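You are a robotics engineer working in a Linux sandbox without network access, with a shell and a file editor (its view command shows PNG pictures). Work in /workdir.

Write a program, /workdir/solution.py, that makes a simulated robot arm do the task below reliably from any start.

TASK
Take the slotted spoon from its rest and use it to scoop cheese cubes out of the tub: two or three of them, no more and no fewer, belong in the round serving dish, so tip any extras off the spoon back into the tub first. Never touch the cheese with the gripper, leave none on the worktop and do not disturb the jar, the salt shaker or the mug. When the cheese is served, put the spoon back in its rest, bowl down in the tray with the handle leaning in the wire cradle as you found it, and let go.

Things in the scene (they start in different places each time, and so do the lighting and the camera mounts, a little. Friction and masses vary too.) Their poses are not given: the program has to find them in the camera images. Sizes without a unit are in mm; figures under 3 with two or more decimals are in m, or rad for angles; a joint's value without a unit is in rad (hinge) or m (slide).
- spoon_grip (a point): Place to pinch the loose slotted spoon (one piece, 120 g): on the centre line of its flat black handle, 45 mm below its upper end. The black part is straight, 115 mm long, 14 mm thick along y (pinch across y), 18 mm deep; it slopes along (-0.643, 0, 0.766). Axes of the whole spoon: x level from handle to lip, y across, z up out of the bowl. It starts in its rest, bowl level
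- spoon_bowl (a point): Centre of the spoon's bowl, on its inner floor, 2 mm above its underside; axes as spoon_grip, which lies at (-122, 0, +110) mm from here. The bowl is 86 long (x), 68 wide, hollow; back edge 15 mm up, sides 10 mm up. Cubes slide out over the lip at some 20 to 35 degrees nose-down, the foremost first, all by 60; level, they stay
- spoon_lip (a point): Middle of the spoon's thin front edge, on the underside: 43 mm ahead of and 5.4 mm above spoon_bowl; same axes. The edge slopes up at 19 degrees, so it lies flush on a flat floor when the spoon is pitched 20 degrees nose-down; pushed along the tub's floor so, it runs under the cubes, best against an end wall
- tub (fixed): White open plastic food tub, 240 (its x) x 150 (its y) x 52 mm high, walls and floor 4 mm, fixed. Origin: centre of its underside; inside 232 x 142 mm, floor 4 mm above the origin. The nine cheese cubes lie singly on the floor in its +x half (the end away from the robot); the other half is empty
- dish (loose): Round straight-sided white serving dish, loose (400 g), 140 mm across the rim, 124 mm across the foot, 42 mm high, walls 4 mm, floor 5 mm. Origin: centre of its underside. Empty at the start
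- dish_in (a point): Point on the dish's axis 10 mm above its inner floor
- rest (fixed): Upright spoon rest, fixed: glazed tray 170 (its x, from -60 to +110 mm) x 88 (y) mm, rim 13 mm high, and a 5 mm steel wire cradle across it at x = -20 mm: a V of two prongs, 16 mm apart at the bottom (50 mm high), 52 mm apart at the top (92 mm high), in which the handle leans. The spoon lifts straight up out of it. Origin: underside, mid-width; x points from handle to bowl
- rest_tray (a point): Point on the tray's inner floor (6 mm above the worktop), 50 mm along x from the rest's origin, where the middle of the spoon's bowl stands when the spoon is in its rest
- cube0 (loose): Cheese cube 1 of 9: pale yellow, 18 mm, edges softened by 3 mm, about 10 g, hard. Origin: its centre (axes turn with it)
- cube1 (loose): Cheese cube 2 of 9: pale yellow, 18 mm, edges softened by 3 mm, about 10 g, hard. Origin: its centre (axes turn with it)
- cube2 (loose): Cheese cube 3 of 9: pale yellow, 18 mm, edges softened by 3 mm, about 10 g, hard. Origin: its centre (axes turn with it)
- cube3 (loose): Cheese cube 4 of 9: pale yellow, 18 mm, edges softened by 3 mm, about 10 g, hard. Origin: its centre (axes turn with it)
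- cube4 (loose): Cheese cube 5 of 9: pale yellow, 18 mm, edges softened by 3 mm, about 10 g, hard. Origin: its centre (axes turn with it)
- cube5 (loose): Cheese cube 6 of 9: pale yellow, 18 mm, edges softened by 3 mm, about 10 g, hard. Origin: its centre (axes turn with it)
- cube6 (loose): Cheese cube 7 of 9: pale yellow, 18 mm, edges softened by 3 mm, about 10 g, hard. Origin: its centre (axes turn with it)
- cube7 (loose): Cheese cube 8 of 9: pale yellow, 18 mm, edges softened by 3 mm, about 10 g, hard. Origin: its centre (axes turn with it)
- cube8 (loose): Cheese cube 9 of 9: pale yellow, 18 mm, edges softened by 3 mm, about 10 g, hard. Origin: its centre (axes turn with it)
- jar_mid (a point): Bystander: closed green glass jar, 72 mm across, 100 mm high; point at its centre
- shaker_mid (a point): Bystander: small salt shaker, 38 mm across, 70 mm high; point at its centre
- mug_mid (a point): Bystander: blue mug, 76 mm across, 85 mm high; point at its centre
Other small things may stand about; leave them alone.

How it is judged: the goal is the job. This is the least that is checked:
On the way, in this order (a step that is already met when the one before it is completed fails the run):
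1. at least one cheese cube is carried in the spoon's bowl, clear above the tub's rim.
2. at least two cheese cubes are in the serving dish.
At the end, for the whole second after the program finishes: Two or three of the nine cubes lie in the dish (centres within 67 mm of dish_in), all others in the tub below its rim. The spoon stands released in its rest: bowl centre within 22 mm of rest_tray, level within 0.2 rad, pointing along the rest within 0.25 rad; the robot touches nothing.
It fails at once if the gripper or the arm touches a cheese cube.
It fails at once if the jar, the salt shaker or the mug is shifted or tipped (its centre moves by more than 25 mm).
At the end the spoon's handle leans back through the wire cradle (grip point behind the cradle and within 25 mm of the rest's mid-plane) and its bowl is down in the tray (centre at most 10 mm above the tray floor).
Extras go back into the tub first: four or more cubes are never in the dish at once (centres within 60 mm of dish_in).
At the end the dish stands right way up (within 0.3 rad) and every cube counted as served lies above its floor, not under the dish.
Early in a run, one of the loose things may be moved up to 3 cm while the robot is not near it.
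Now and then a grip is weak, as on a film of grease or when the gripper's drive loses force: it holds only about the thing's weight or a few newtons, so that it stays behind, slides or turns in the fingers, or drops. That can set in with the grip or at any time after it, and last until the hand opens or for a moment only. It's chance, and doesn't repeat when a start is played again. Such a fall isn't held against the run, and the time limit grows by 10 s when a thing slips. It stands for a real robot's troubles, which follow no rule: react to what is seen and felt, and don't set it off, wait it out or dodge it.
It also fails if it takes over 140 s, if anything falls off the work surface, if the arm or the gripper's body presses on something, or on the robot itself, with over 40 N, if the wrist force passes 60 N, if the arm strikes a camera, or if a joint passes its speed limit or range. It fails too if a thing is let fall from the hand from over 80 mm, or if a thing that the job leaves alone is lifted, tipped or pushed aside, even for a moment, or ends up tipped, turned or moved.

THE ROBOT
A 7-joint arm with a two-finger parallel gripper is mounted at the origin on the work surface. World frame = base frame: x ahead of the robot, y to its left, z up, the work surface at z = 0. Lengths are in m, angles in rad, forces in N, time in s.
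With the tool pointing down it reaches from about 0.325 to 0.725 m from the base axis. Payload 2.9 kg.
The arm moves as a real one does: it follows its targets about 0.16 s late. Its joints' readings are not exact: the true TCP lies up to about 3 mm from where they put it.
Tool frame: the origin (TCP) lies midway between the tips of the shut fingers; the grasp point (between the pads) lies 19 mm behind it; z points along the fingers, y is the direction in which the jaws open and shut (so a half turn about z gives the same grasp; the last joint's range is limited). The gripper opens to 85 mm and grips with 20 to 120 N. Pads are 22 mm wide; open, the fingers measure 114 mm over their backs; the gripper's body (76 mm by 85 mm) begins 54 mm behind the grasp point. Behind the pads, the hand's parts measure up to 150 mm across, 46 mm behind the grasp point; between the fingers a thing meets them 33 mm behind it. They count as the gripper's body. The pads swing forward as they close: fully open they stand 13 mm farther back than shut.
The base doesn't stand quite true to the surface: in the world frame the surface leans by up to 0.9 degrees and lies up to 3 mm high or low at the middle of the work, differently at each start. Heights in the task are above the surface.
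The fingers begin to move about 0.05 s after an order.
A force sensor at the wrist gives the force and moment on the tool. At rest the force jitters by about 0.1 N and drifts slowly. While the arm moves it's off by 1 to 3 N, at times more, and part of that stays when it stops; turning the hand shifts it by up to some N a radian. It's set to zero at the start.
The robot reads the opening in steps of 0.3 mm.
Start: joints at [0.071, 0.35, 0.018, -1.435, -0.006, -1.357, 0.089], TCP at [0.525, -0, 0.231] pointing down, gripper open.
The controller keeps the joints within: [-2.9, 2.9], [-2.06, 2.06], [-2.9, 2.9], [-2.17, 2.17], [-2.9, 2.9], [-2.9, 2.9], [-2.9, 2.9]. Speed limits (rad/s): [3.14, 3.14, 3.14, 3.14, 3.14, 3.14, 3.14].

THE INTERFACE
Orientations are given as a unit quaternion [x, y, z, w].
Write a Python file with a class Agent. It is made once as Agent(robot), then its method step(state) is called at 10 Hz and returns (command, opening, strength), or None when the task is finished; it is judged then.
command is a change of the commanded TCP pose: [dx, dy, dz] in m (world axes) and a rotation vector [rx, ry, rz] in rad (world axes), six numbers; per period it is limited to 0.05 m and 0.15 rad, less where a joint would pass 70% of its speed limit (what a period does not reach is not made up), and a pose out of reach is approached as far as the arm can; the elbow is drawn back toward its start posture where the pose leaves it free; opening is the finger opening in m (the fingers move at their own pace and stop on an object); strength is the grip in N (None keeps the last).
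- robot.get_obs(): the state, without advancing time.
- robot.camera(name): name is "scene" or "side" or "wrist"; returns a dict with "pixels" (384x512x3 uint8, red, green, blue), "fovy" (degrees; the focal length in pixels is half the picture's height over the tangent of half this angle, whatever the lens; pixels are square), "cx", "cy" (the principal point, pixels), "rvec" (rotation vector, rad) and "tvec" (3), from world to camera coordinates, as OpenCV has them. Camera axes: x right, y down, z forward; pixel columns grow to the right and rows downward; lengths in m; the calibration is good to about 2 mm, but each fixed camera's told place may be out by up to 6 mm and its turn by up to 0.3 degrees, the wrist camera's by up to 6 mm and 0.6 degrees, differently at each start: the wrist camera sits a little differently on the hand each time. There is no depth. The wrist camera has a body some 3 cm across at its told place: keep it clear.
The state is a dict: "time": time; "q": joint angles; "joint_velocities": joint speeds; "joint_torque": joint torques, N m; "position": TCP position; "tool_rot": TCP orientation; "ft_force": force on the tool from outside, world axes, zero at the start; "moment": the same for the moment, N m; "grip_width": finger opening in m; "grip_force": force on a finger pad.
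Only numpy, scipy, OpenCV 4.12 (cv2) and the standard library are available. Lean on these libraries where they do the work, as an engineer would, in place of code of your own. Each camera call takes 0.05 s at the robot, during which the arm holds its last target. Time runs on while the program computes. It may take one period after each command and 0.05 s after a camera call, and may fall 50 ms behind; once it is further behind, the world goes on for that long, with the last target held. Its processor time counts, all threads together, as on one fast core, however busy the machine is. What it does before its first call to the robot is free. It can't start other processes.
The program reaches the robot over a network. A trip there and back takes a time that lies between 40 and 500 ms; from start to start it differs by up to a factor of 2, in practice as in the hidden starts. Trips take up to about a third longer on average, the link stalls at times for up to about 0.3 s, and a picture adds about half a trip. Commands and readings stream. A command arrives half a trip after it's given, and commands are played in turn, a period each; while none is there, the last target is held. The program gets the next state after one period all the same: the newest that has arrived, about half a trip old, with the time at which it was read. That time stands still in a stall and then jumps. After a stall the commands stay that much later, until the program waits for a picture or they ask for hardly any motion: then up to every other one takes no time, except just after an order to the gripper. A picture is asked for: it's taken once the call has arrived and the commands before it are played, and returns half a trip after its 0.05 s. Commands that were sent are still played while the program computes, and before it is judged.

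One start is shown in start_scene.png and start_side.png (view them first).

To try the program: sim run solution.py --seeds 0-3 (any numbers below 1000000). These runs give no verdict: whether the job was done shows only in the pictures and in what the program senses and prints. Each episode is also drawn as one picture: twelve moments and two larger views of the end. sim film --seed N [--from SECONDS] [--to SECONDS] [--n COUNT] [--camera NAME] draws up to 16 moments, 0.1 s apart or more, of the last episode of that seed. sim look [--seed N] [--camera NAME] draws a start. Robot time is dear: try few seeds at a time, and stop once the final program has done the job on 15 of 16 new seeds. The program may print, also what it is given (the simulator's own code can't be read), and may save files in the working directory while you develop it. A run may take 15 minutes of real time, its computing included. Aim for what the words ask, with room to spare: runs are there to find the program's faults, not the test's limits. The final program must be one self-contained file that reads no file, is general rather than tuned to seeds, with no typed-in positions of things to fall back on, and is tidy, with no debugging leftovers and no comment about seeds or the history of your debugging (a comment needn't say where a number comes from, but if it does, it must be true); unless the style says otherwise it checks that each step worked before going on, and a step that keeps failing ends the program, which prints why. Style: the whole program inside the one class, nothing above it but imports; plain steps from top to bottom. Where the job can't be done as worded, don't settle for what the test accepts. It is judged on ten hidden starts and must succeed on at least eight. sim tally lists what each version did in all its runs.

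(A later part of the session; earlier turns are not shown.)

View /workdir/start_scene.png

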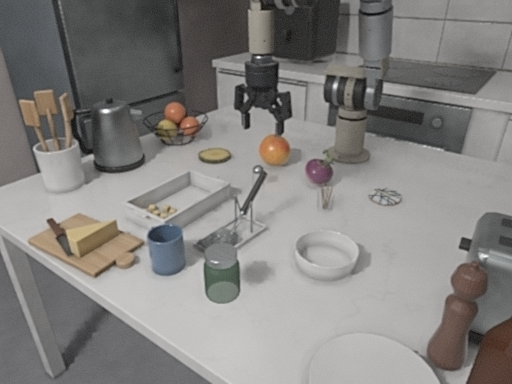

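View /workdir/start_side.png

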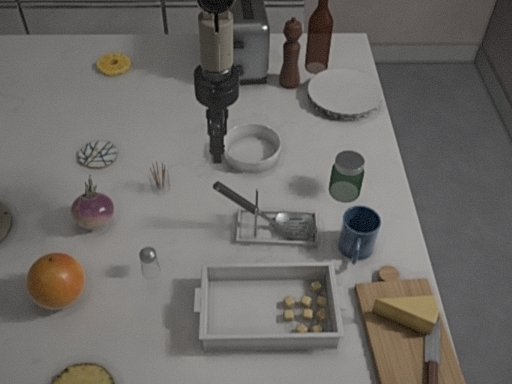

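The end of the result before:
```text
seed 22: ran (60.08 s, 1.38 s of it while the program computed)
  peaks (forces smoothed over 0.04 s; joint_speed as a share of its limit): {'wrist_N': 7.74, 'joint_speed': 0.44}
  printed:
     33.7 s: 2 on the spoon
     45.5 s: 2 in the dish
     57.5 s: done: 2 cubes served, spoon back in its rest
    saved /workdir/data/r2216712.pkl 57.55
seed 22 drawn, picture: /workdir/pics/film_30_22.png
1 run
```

```bash
cd /workdir && cat > inj1.py <<'E'
class One(Agent):
    def choose_lane(s,c):
        if hasattr(s,'once'): return super().choose_lane(c)
        s.once=1; s.served,s.room=1,1
        r=super().choose_lane(c); s.served,s.room=0,3
        print('lane',r,np.sort(c[:,1]).round(3))
        return r
Agent=One
E
cat solution.py hook.py inj1.py > dev.py; sim run dev.py --seeds 23
```

View /workdir/pics/film_30_22.png

```text
seed 23: ran (60.35 s, 1.42 s of it while the program computed)
  peaks (forces smoothed over 0.04 s; joint_speed as a share of its limit): {'wrist_N': 10.9, 'joint_speed': 0.35}
  printed:
    lane (np.float64(-0.031), np.float64(0.020000000000000018)) [-0.053 -0.042 -0.015 -0.014 -0.014  0.013  0.015  0.016  0.054]
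     33.4 s: 2 on the spoon
     46.9 s: 2 in the dish
     57.8 s: done: 2 cubes served, spoon back in its rest
    saved /workdir/data/r2217872.pkl 57.8
seed 23 drawn, picture: /workdir/pics/film_31_23.png
1 run
```

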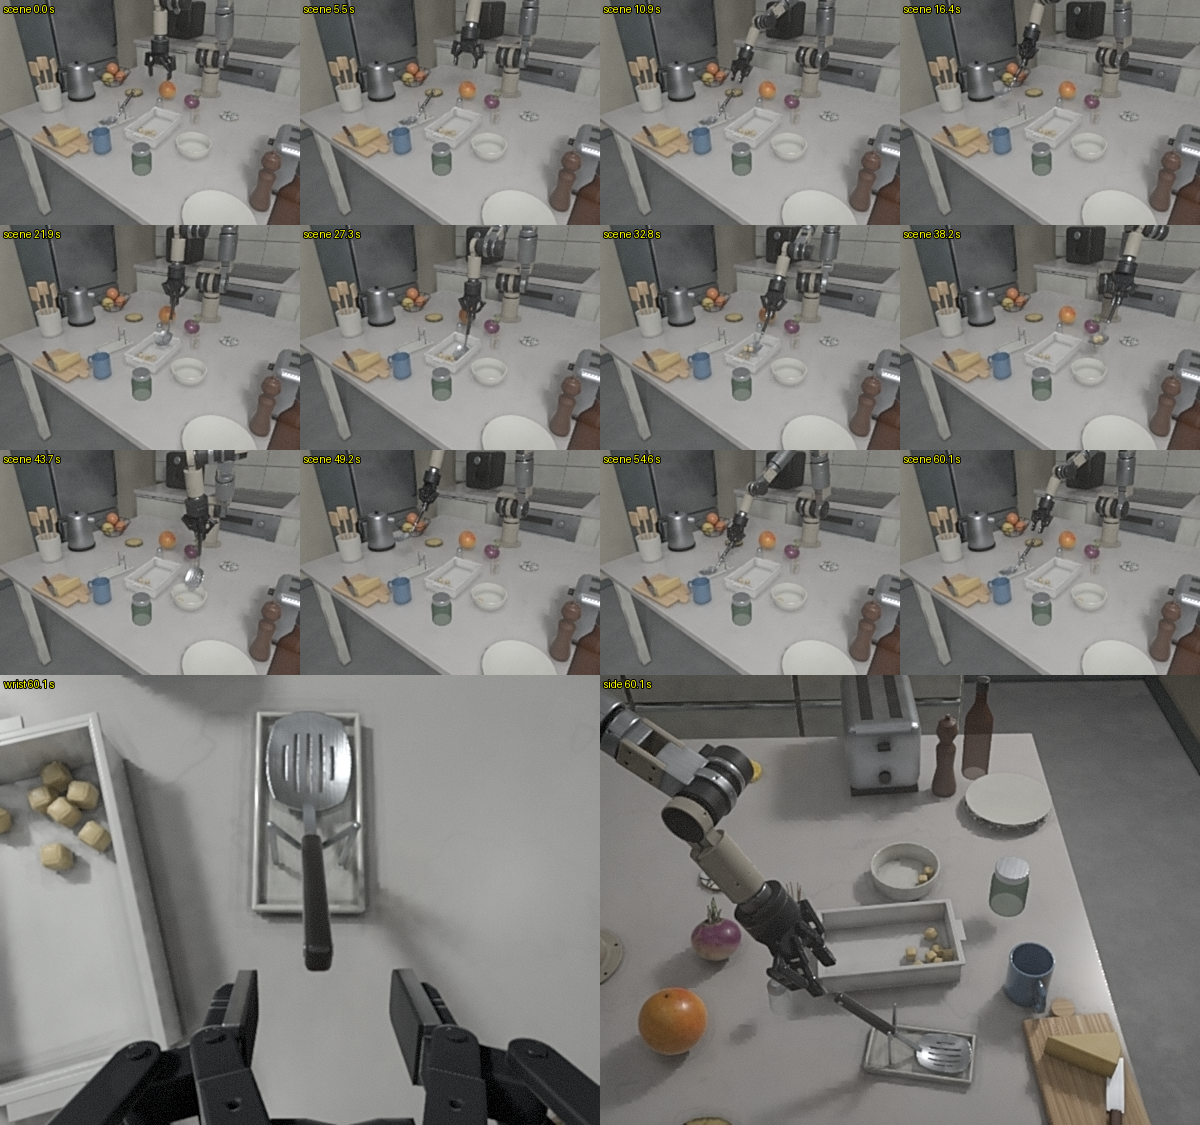

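```bash
cd /workdir && cat > inj1.py <<'E'
class One(Agent):
    def tip_extras(s,load):
        if hasattr(s,'once'): return (yield from super().tip_extras(load))
        s.once=1; s.room=1
        r=yield from super().tip_extras(load); s.room=3
        return r
Agent=One
E
cat solution.py hook.py inj1.py > dev.py; sim run dev.py --seeds 24-25
```

```text
seed 24: ran (79.11 s, 1.38 s of it while the program computed)
  peaks (forces smoothed over 0.04 s; joint_speed as a share of its limit): {'wrist_N': 10.76, 'joint_speed': 0.39}
  printed:
     30.6 s: 3 on the spoon
     38.7 s: 0 on the spoon
     54.9 s: 2 on the spoon
     67.2 s: 2 in the dish
     77.0 s: done: 2 cubes served, spoon back in its rest
    saved /workdir/data/r2219421.pkl 76.9833
seed 25: ran (81.29 s, 1.47 s of it while the program computed)
  peaks (forces smoothed over 0.04 s; joint_speed as a share of its limit): {'wrist_N': 10.26, 'joint_speed': 0.37}
  printed:
     30.5 s: 3 on the spoon
     40.2 s: 0 on the spoon
     56.4 s: 2 on the spoon
     67.6 s: 2 in the dish
     78.9 s: done: 2 cubes served, spoon back in its rest
    saved /workdir/data/r2219390.pkl 78.9333
seed 24 drawn, picture: /workdir/pics/film_33_24.png
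seed 25 drawn, picture: /workdir/pics/film_33_25.png
2 run
```

```bash
cd /workdir && cat > ends.py <<'E'
import sys,glob,os,cv2,numpy as np
out=sys.argv[1];rows=[]
for s in sys.argv[2:]:
    f=max(glob.glob(f'pics/film_*_{s}.png'),key=os.path.getmtime);im=cv2.imread(f)[-450:].copy()
    cv2.putText(im,s,(10,50),0,1.2,(0,0,255),3);rows.append(im)
cv2.imwrite(out,np.vstack(rows))
E
python3 ends.py e.png 23 24 25; . ./mk.sh; mk "(None,'scoop',8,0.015,5)"; sim run dev.py --seeds 26
```

View /workdir/e.png

```text
seed 26: ran (106.63 s, 2.83 s of it while the program computed)
  peaks (forces smoothed over 0.04 s; joint_speed as a share of its limit): {'wrist_N': 11.98, 'joint_speed': 0.35}
  printed:
    INJECT 25.5667
     31.1 s: the spoon has left the fingers
     83.6 s: 3 on the spoon
     94.4 s: 3 in the dish
    104.3 s: done: 3 cubes served, spoon back in its rest
    saved /workdir/data/r2221235.pkl 104.3167
seed 26 drawn, picture: /workdir/pics/film_34_26.png
1 run
```

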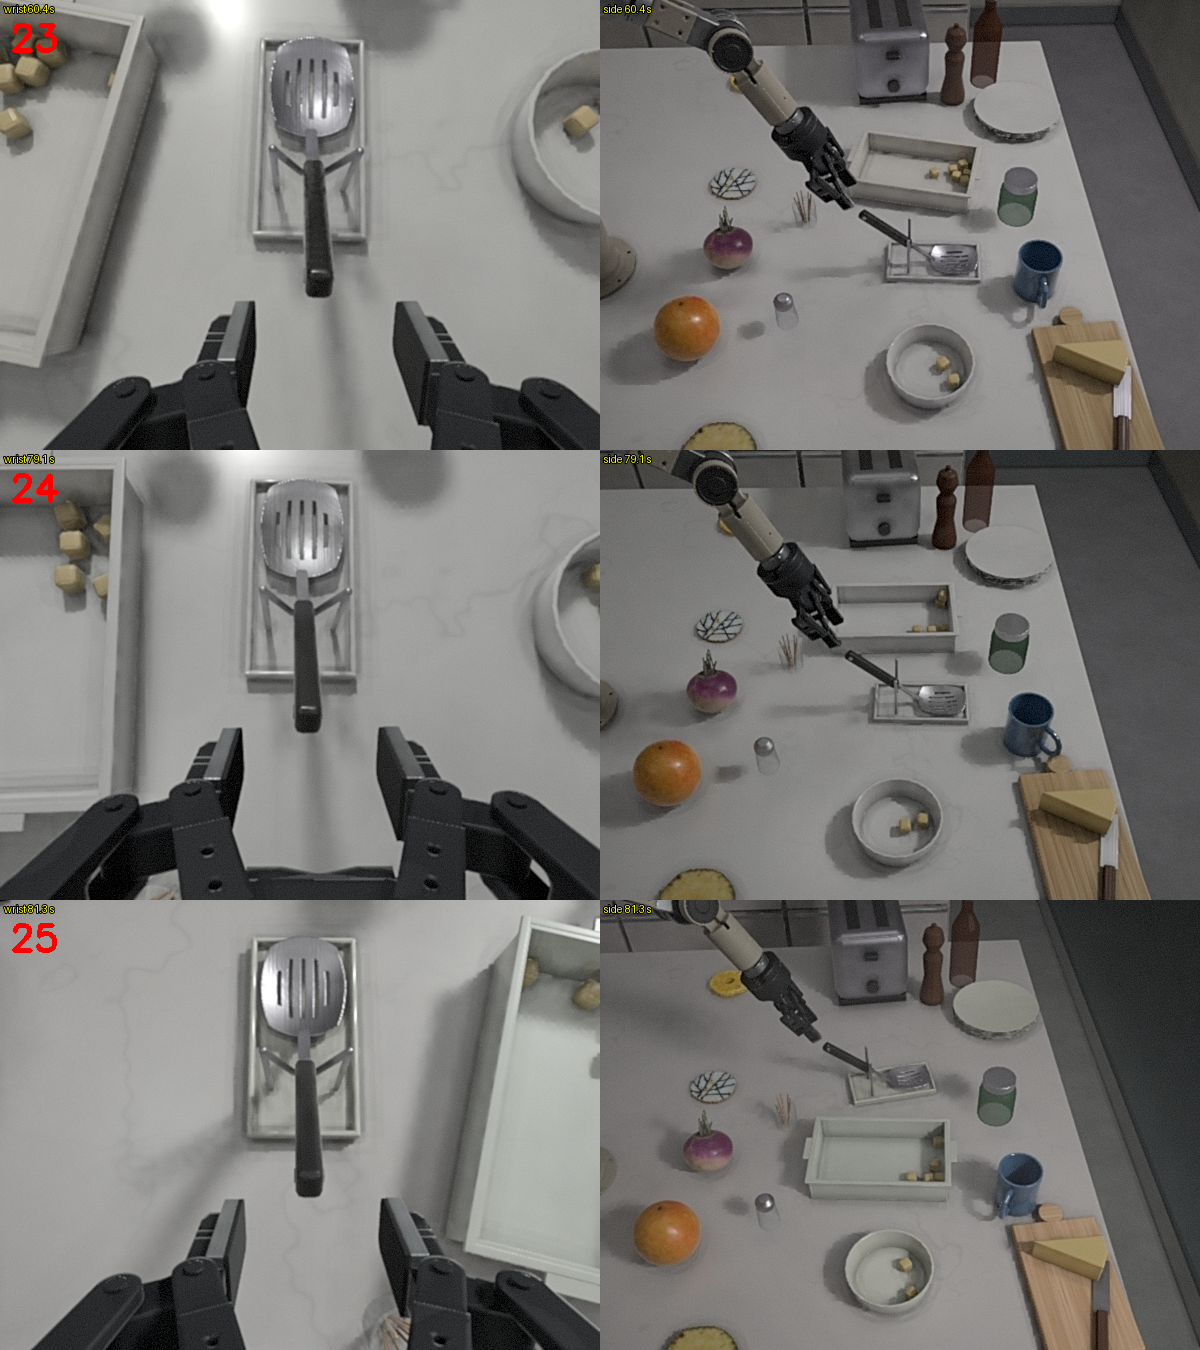

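```bash
cd /workdir && md5sum solution.py && sim run solution.py --seeds 100-103 && python3 ends.py e.png 26 100 101 102 103
```

View /workdir/e.png

```text
98d29b0629c17c0eec82824252bb9d78  solution.py
seed 100: ran (59.27 s, 1.24 s of it while the program computed)
  peaks (forces smoothed over 0.04 s; joint_speed as a share of its limit): {'wrist_N': 6.45, 'joint_speed': 0.34}
  printed:
     32.2 s: 3 on the spoon
     45.4 s: 3 in the dish
     56.9 s: done: 3 cubes served, spoon back in its rest
seed 101: ran (57.78 s, 1.3 s of it while the program computed)
  peaks (forces smoothed over 0.04 s; joint_speed as a share of its limit): {'wrist_N': 10.38, 'joint_speed': 0.38}
  printed:
     32.0 s: 3 on the spoon
     45.0 s: 3 in the dish
     55.5 s: done: 3 cubes served, spoon back in its rest
seed 102: ran (58.83 s, 1.32 s of it while the program computed)
  peaks (forces smoothed over 0.04 s; joint_speed as a share of its limit): {'wrist_N': 7.81, 'joint_speed': 0.38}
  printed:
     34.5 s: 3 on the spoon
     45.9 s: 3 in the dish
     56.4 s: done: 3 cubes served, spoon back in its rest
seed 103: ran (55.83 s, 1.47 s of it while the program computed)
  peaks (forces smoothed over 0.04 s; joint_speed as a share of its limit): {'wrist_N': 8.98, 'joint_speed': 0.44}
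  printed:
     31.2 s: 3 on the spoon
     42.3 s: 3 in the dish
     53.5 s: done: 3 cubes served, spoon back in its rest
seed 100 drawn, picture: /workdir/pics/film_38_100.png
seed 101 drawn, picture: /workdir/pics/film_38_101.png
seed 102 drawn, picture: /workdir/pics/film_38_102.png
seed 103 drawn, picture: /workdir/pics/film_38_103.png
4 run
```

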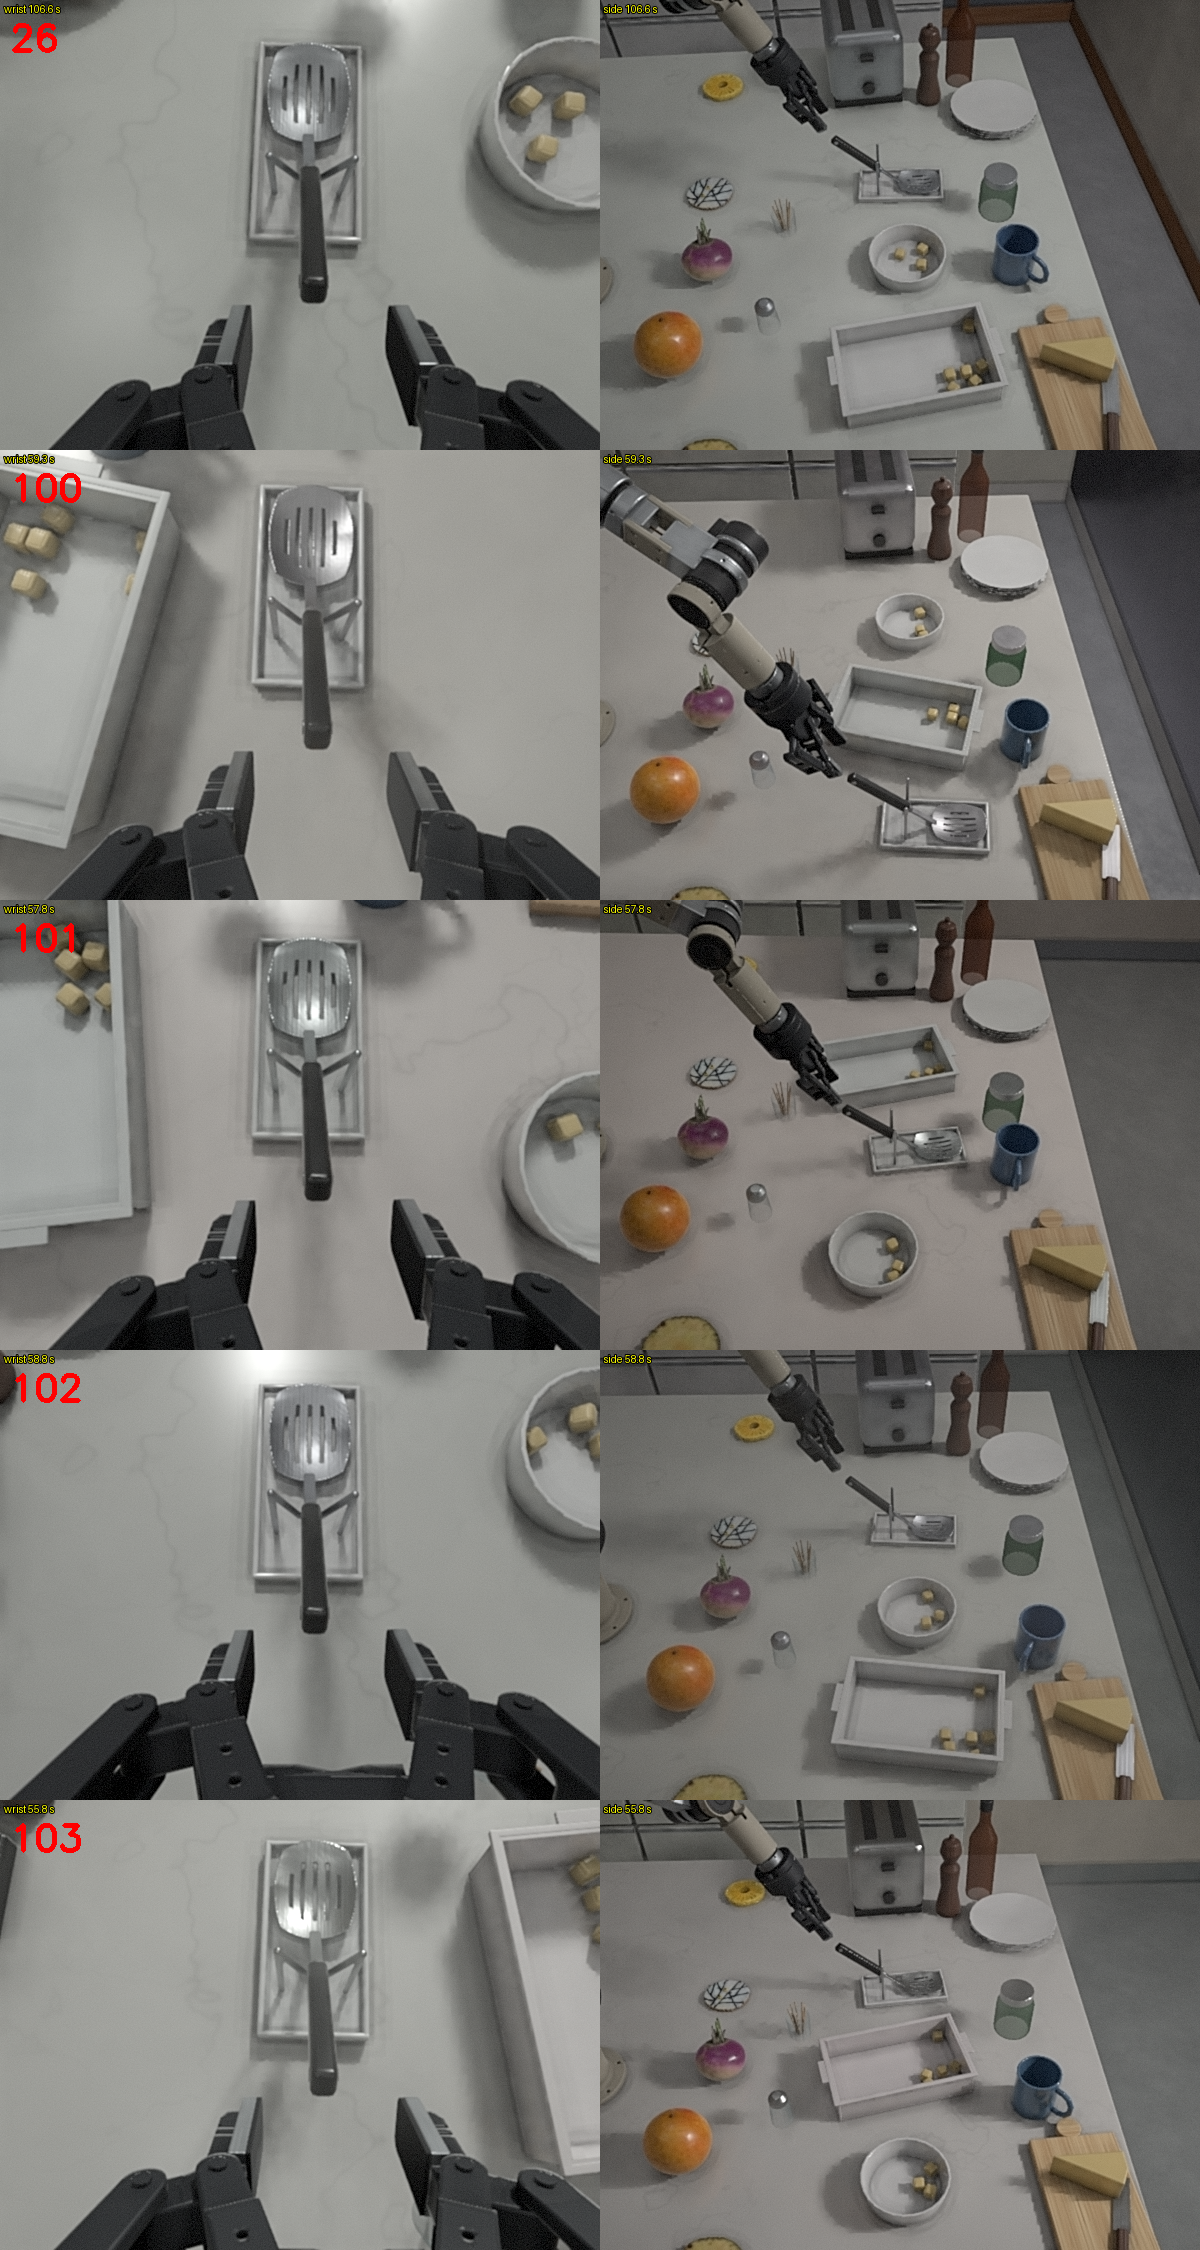

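```bash
cd /workdir && sim run solution.py --seeds 104-107 && python3 ends.py e.png 104 105 106 107
```

View /workdir/e.png

```text
seed 104: ran (59.83 s, 1.39 s of it while the program computed)
  peaks (forces smoothed over 0.04 s; joint_speed as a share of its limit): {'wrist_N': 8.87, 'joint_speed': 0.35}
  printed:
     34.9 s: 3 on the spoon
     46.9 s: 3 in the dish
     57.3 s: done: 3 cubes served, spoon back in its rest
seed 105: ran (56.06 s, 1.25 s of it while the program computed)
  peaks (forces smoothed over 0.04 s; joint_speed as a share of its limit): {'wrist_N': 8.57, 'joint_speed': 0.38}
  printed:
     30.7 s: 3 on the spoon
     44.1 s: 3 in the dish
     53.9 s: done: 3 cubes served, spoon back in its rest
seed 106: ran (73.1 s, 1.66 s of it while the program computed)
  peaks (forces smoothed over 0.04 s; joint_speed as a share of its limit): {'wrist_N': 8.39, 'joint_speed': 0.37}
  printed:
     18.4 s: the grip did not hold, trying again
     44.9 s: 3 on the spoon
     58.7 s: 3 in the dish
     70.4 s: done: 3 cubes served, spoon back in its rest
seed 107: ran (56.63 s, 1.42 s of it while the program computed)
  peaks (forces smoothed over 0.04 s; joint_speed as a share of its limit): {'wrist_N': 9.16, 'joint_speed': 0.33}
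  printed:
     31.5 s: 3 on the spoon
     43.0 s: 3 in the dish
     54.3 s: done: 3 cubes served, spoon back in its rest
seed 104 drawn, picture: /workdir/pics/film_42_104.png
seed 105 drawn, picture: /workdir/pics/film_42_105.png
seed 106 drawn, picture: /workdir/pics/film_42_106.png
seed 107 drawn, picture: /workdir/pics/film_42_107.png
4 run
```

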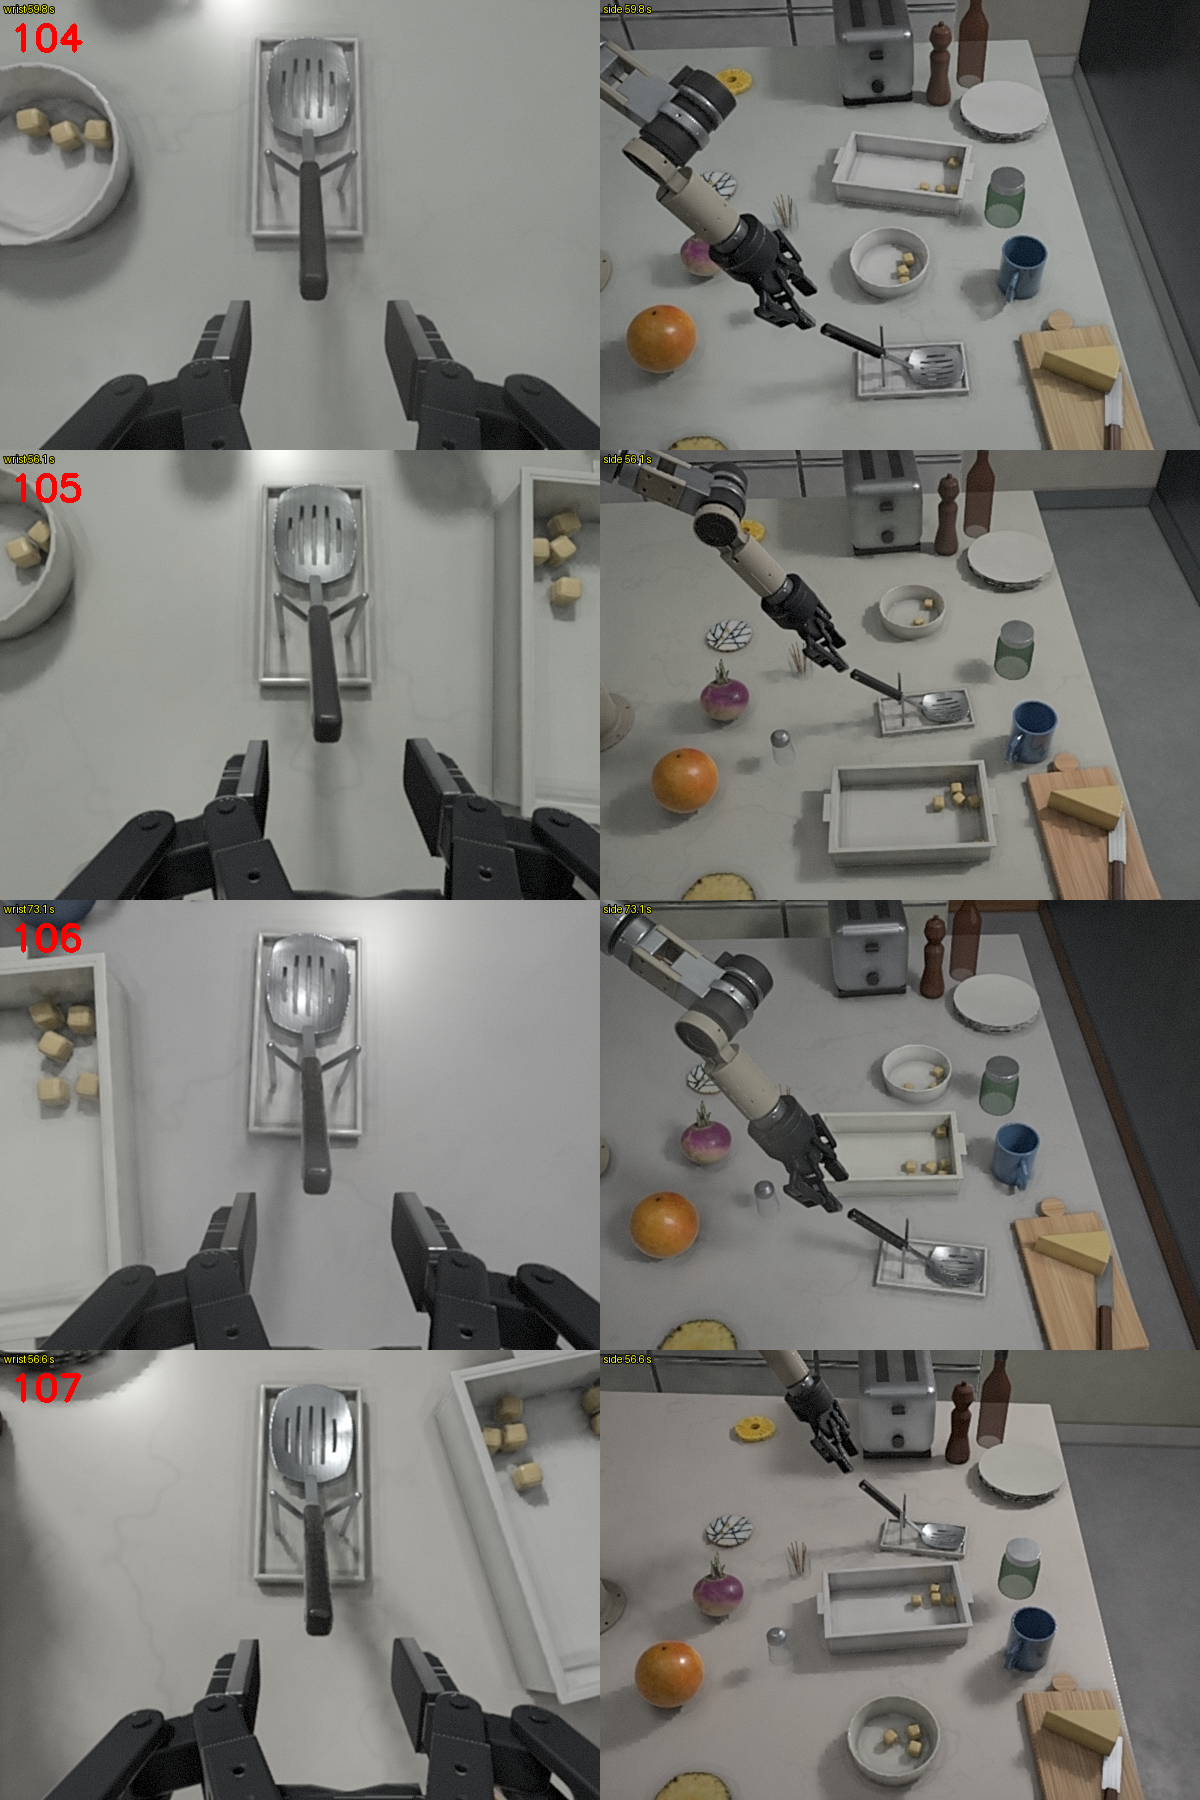

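```bash
cd /workdir && sim run solution.py --seeds 108-111 && python3 ends.py e.png 108 109 110 111
```

View /workdir/e.png

```text
seed 108: ran (57.32 s, 1.41 s of it while the program computed)
  peaks (forces smoothed over 0.04 s; joint_speed as a share of its limit): {'wrist_N': 9.56, 'joint_speed': 0.34}
  printed:
     31.8 s: 3 on the spoon
     43.3 s: 3 in the dish
     54.8 s: done: 3 cubes served, spoon back in its rest
seed 109: ran (57.73 s, 1.29 s of it while the program computed)
  peaks (forces smoothed over 0.04 s; joint_speed as a share of its limit): {'wrist_N': 9.59, 'joint_speed': 0.36}
  printed:
     32.8 s: 3 on the spoon
     44.1 s: 3 in the dish
     55.2 s: done: 3 cubes served, spoon back in its rest
seed 110: ran (55.38 s, 1.43 s of it while the program computed)
  peaks (forces smoothed over 0.04 s; joint_speed as a share of its limit): {'wrist_N': 8.58, 'joint_speed': 0.38}
  printed:
     30.9 s: 2 on the spoon
     42.3 s: 2 in the dish
     53.2 s: done: 2 cubes served, spoon back in its rest
seed 111: ran (57.31 s, 1.34 s of it while the program computed)
  peaks (forces smoothed over 0.04 s; joint_speed as a share of its limit): {'wrist_N': 12.65, 'joint_speed': 0.39}
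  printed:
     32.4 s: 3 on the spoon
     43.9 s: 3 in the dish
     55.0 s: done: 3 cubes served, spoon back in its rest
seed 108 drawn, picture: /workdir/pics/film_46_108.png
seed 109 drawn, picture: /workdir/pics/film_46_109.png
seed 110 drawn, picture: /workdir/pics/film_46_110.png
seed 111 drawn, picture: /workdir/pics/film_46_111.png
4 run
```

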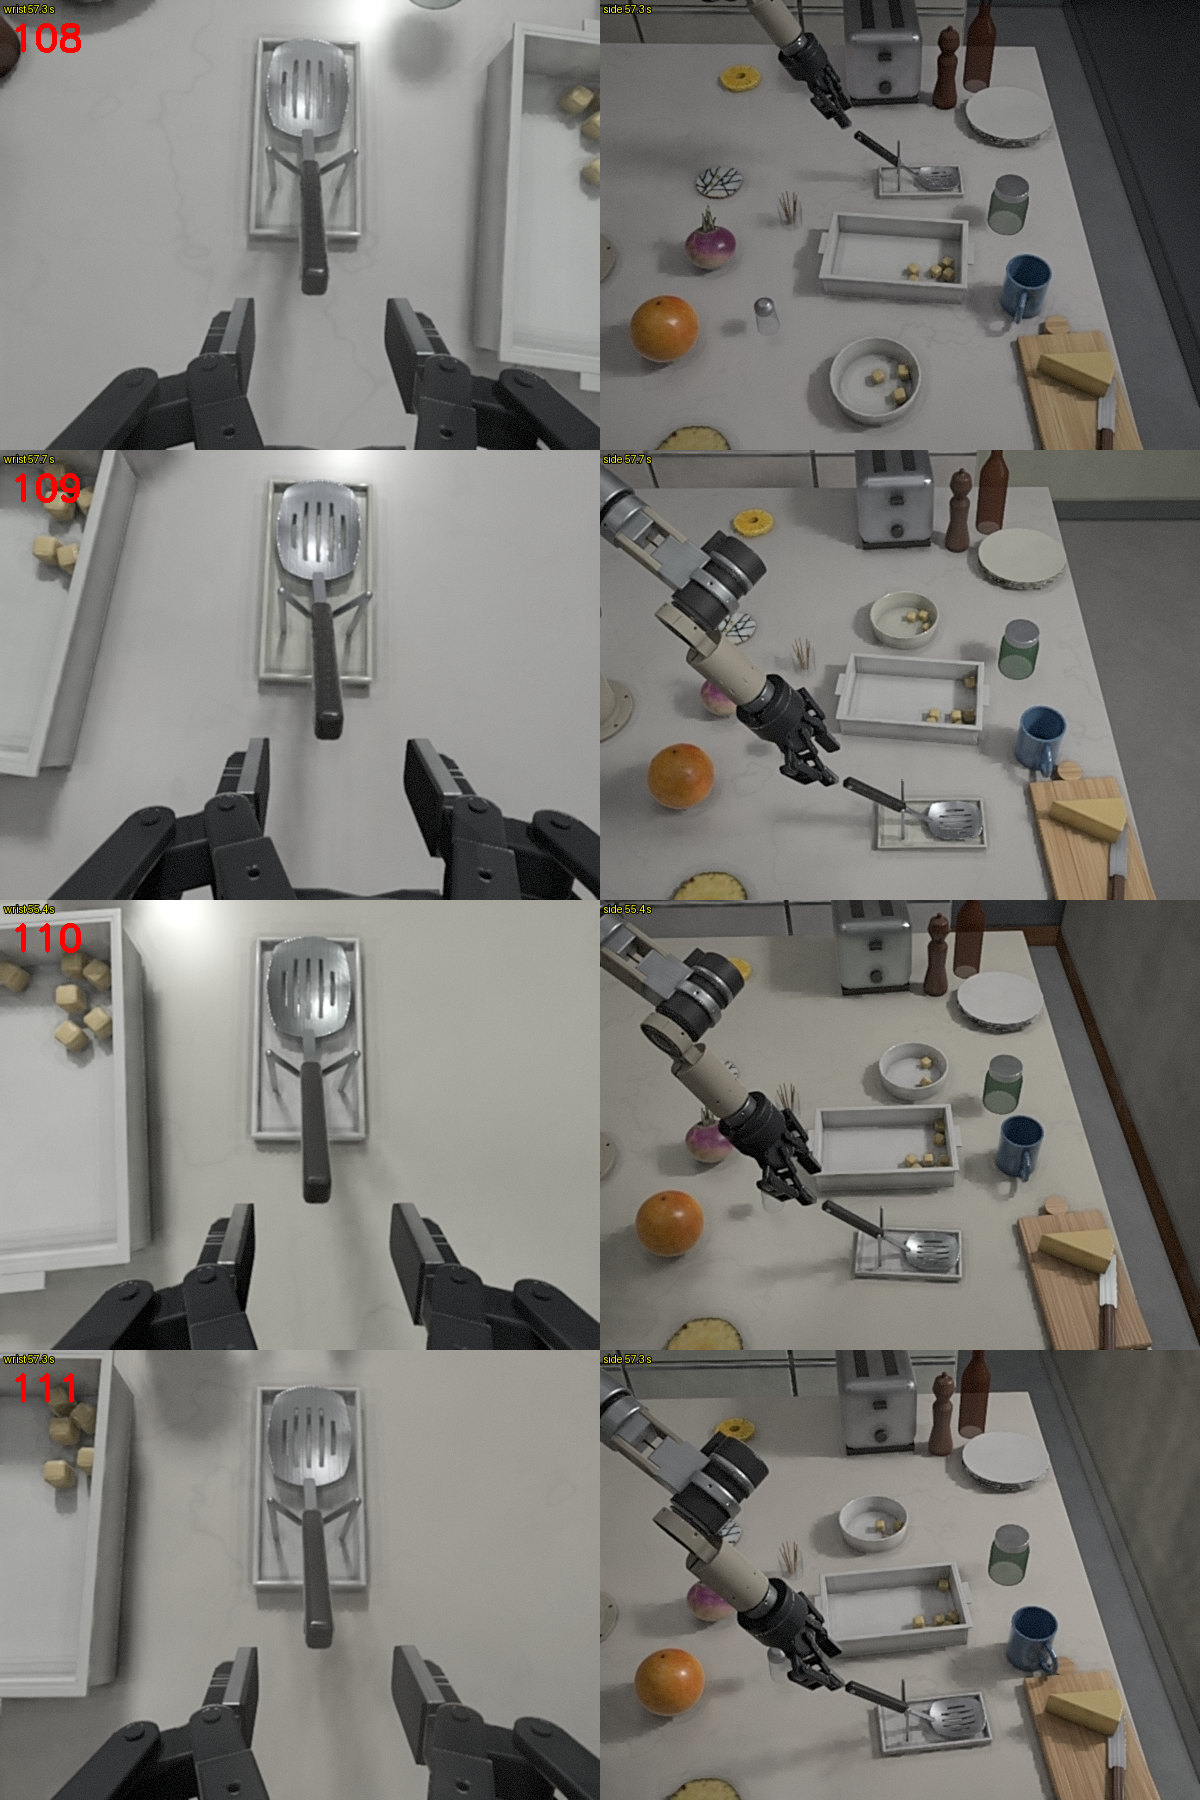

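```bash
cd /workdir && sim run solution.py --seeds 112-115 && python3 ends.py e.png 112 113 114 115; sim tally | tail -8; md5sum solution.py
```

View /workdir/e.png

```text
seed 112: ran (62.5 s, 1.48 s of it while the program computed)
  peaks (forces smoothed over 0.04 s; joint_speed as a share of its limit): {'wrist_N': 14.92, 'joint_speed': 0.46}
  printed:
     37.0 s: 3 on the spoon
     49.0 s: 3 in the dish
     60.0 s: done: 3 cubes served, spoon back in its rest
seed 113: ran (56.98 s, 1.44 s of it while the program computed)
  peaks (forces smoothed over 0.04 s; joint_speed as a share of its limit): {'wrist_N': 13.49, 'joint_speed': 0.35}
  printed:
     33.0 s: 2 on the spoon
     44.5 s: 2 in the dish
     54.6 s: done: 2 cubes served, spoon back in its rest
seed 114: ran (71.43 s, 1.82 s of it while the program computed)
  peaks (forces smoothed over 0.04 s; joint_speed as a share of its limit): {'wrist_N': 10.01, 'joint_speed': 0.33}
  printed:
     19.0 s: the grip did not hold, trying again
     45.5 s: 3 on the spoon
     58.4 s: 3 in the dish
     68.9 s: done: 3 cubes served, spoon back in its rest
seed 115: ran (57.92 s, 1.55 s of it while the program computed)
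  peaks (forces smoothed over 0.04 s; joint_speed as a share of its limit): {'wrist_N': 10.83, 'joint_speed': 0.35}
  printed:
     34.2 s: 3 on the spoon
     45.6 s: 3 in the dish
     55.6 s: done: 3 cubes served, spoon back in its rest
seed 112 drawn, picture: /workdir/pics/film_50_112.png
seed 113 drawn, picture: /workdir/pics/film_50_113.png
seed 114 drawn, picture: /workdir/pics/film_50_114.png
seed 115 drawn, picture: /workdir/pics/film_50_115.png
4 run
version 13, dev.py: 1 runs, on seeds 19; peak wrist force 12 N, highest fall 12 mm, largest shift of a thing to be left alone 0 mm
version 14, dev.py: 1 runs, on seeds 20; peak wrist force 14 N, highest fall 13 mm, largest shift of a thing to be left alone 0 mm
version 15, dev.py: 1 runs, on seeds 21; peak wrist force 8 N, highest fall 65 mm, largest shift of a thing to be left alone 0 mm
version 16, dev.py: 1 runs, on seeds 22; peak wrist force 8 N, highest fall 20 mm, largest shift of a thing to be left alone 0 mm
version 17, dev.py: 1 runs, on seeds 23; peak wrist force 11 N, highest fall 24 mm, largest shift of a thing to be left alone 0 mm
version 18, dev.py: 2 runs, on seeds 24-25; peak wrist force 11 N, highest fall 17 mm, largest shift of a thing to be left alone 0 mm
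version 19, dev.py: 1 runs, on seeds 26; peak wrist force 12 N, highest fall 15 mm, largest shift of a thing to be left alone 0 mm
version 20, solution.py as it stands: 16 runs, on seeds 100-115; peak wrist force 15 N, highest fall 20 mm, largest shift of a thing to be left alone 0 mm
98d29b0629c17c0eec82824252bb9d78  solution.py
```

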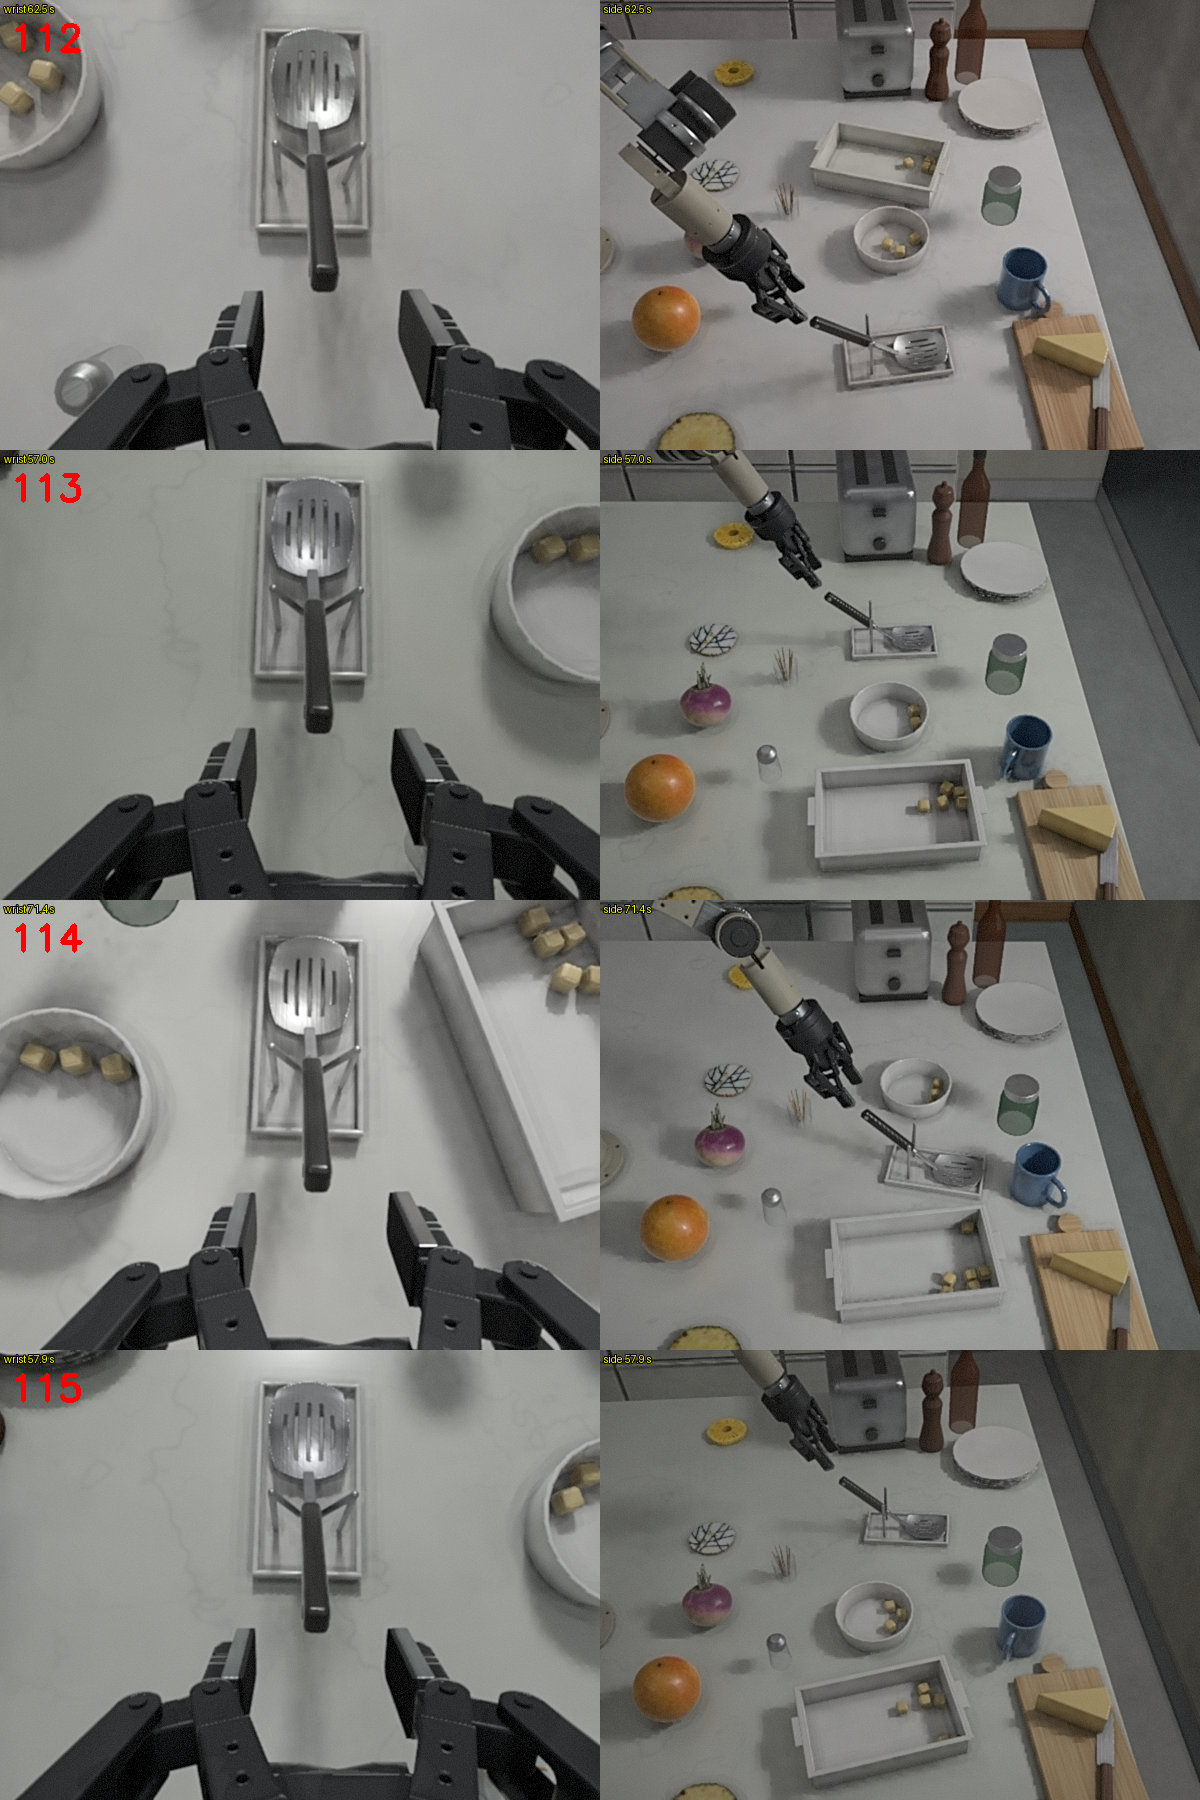

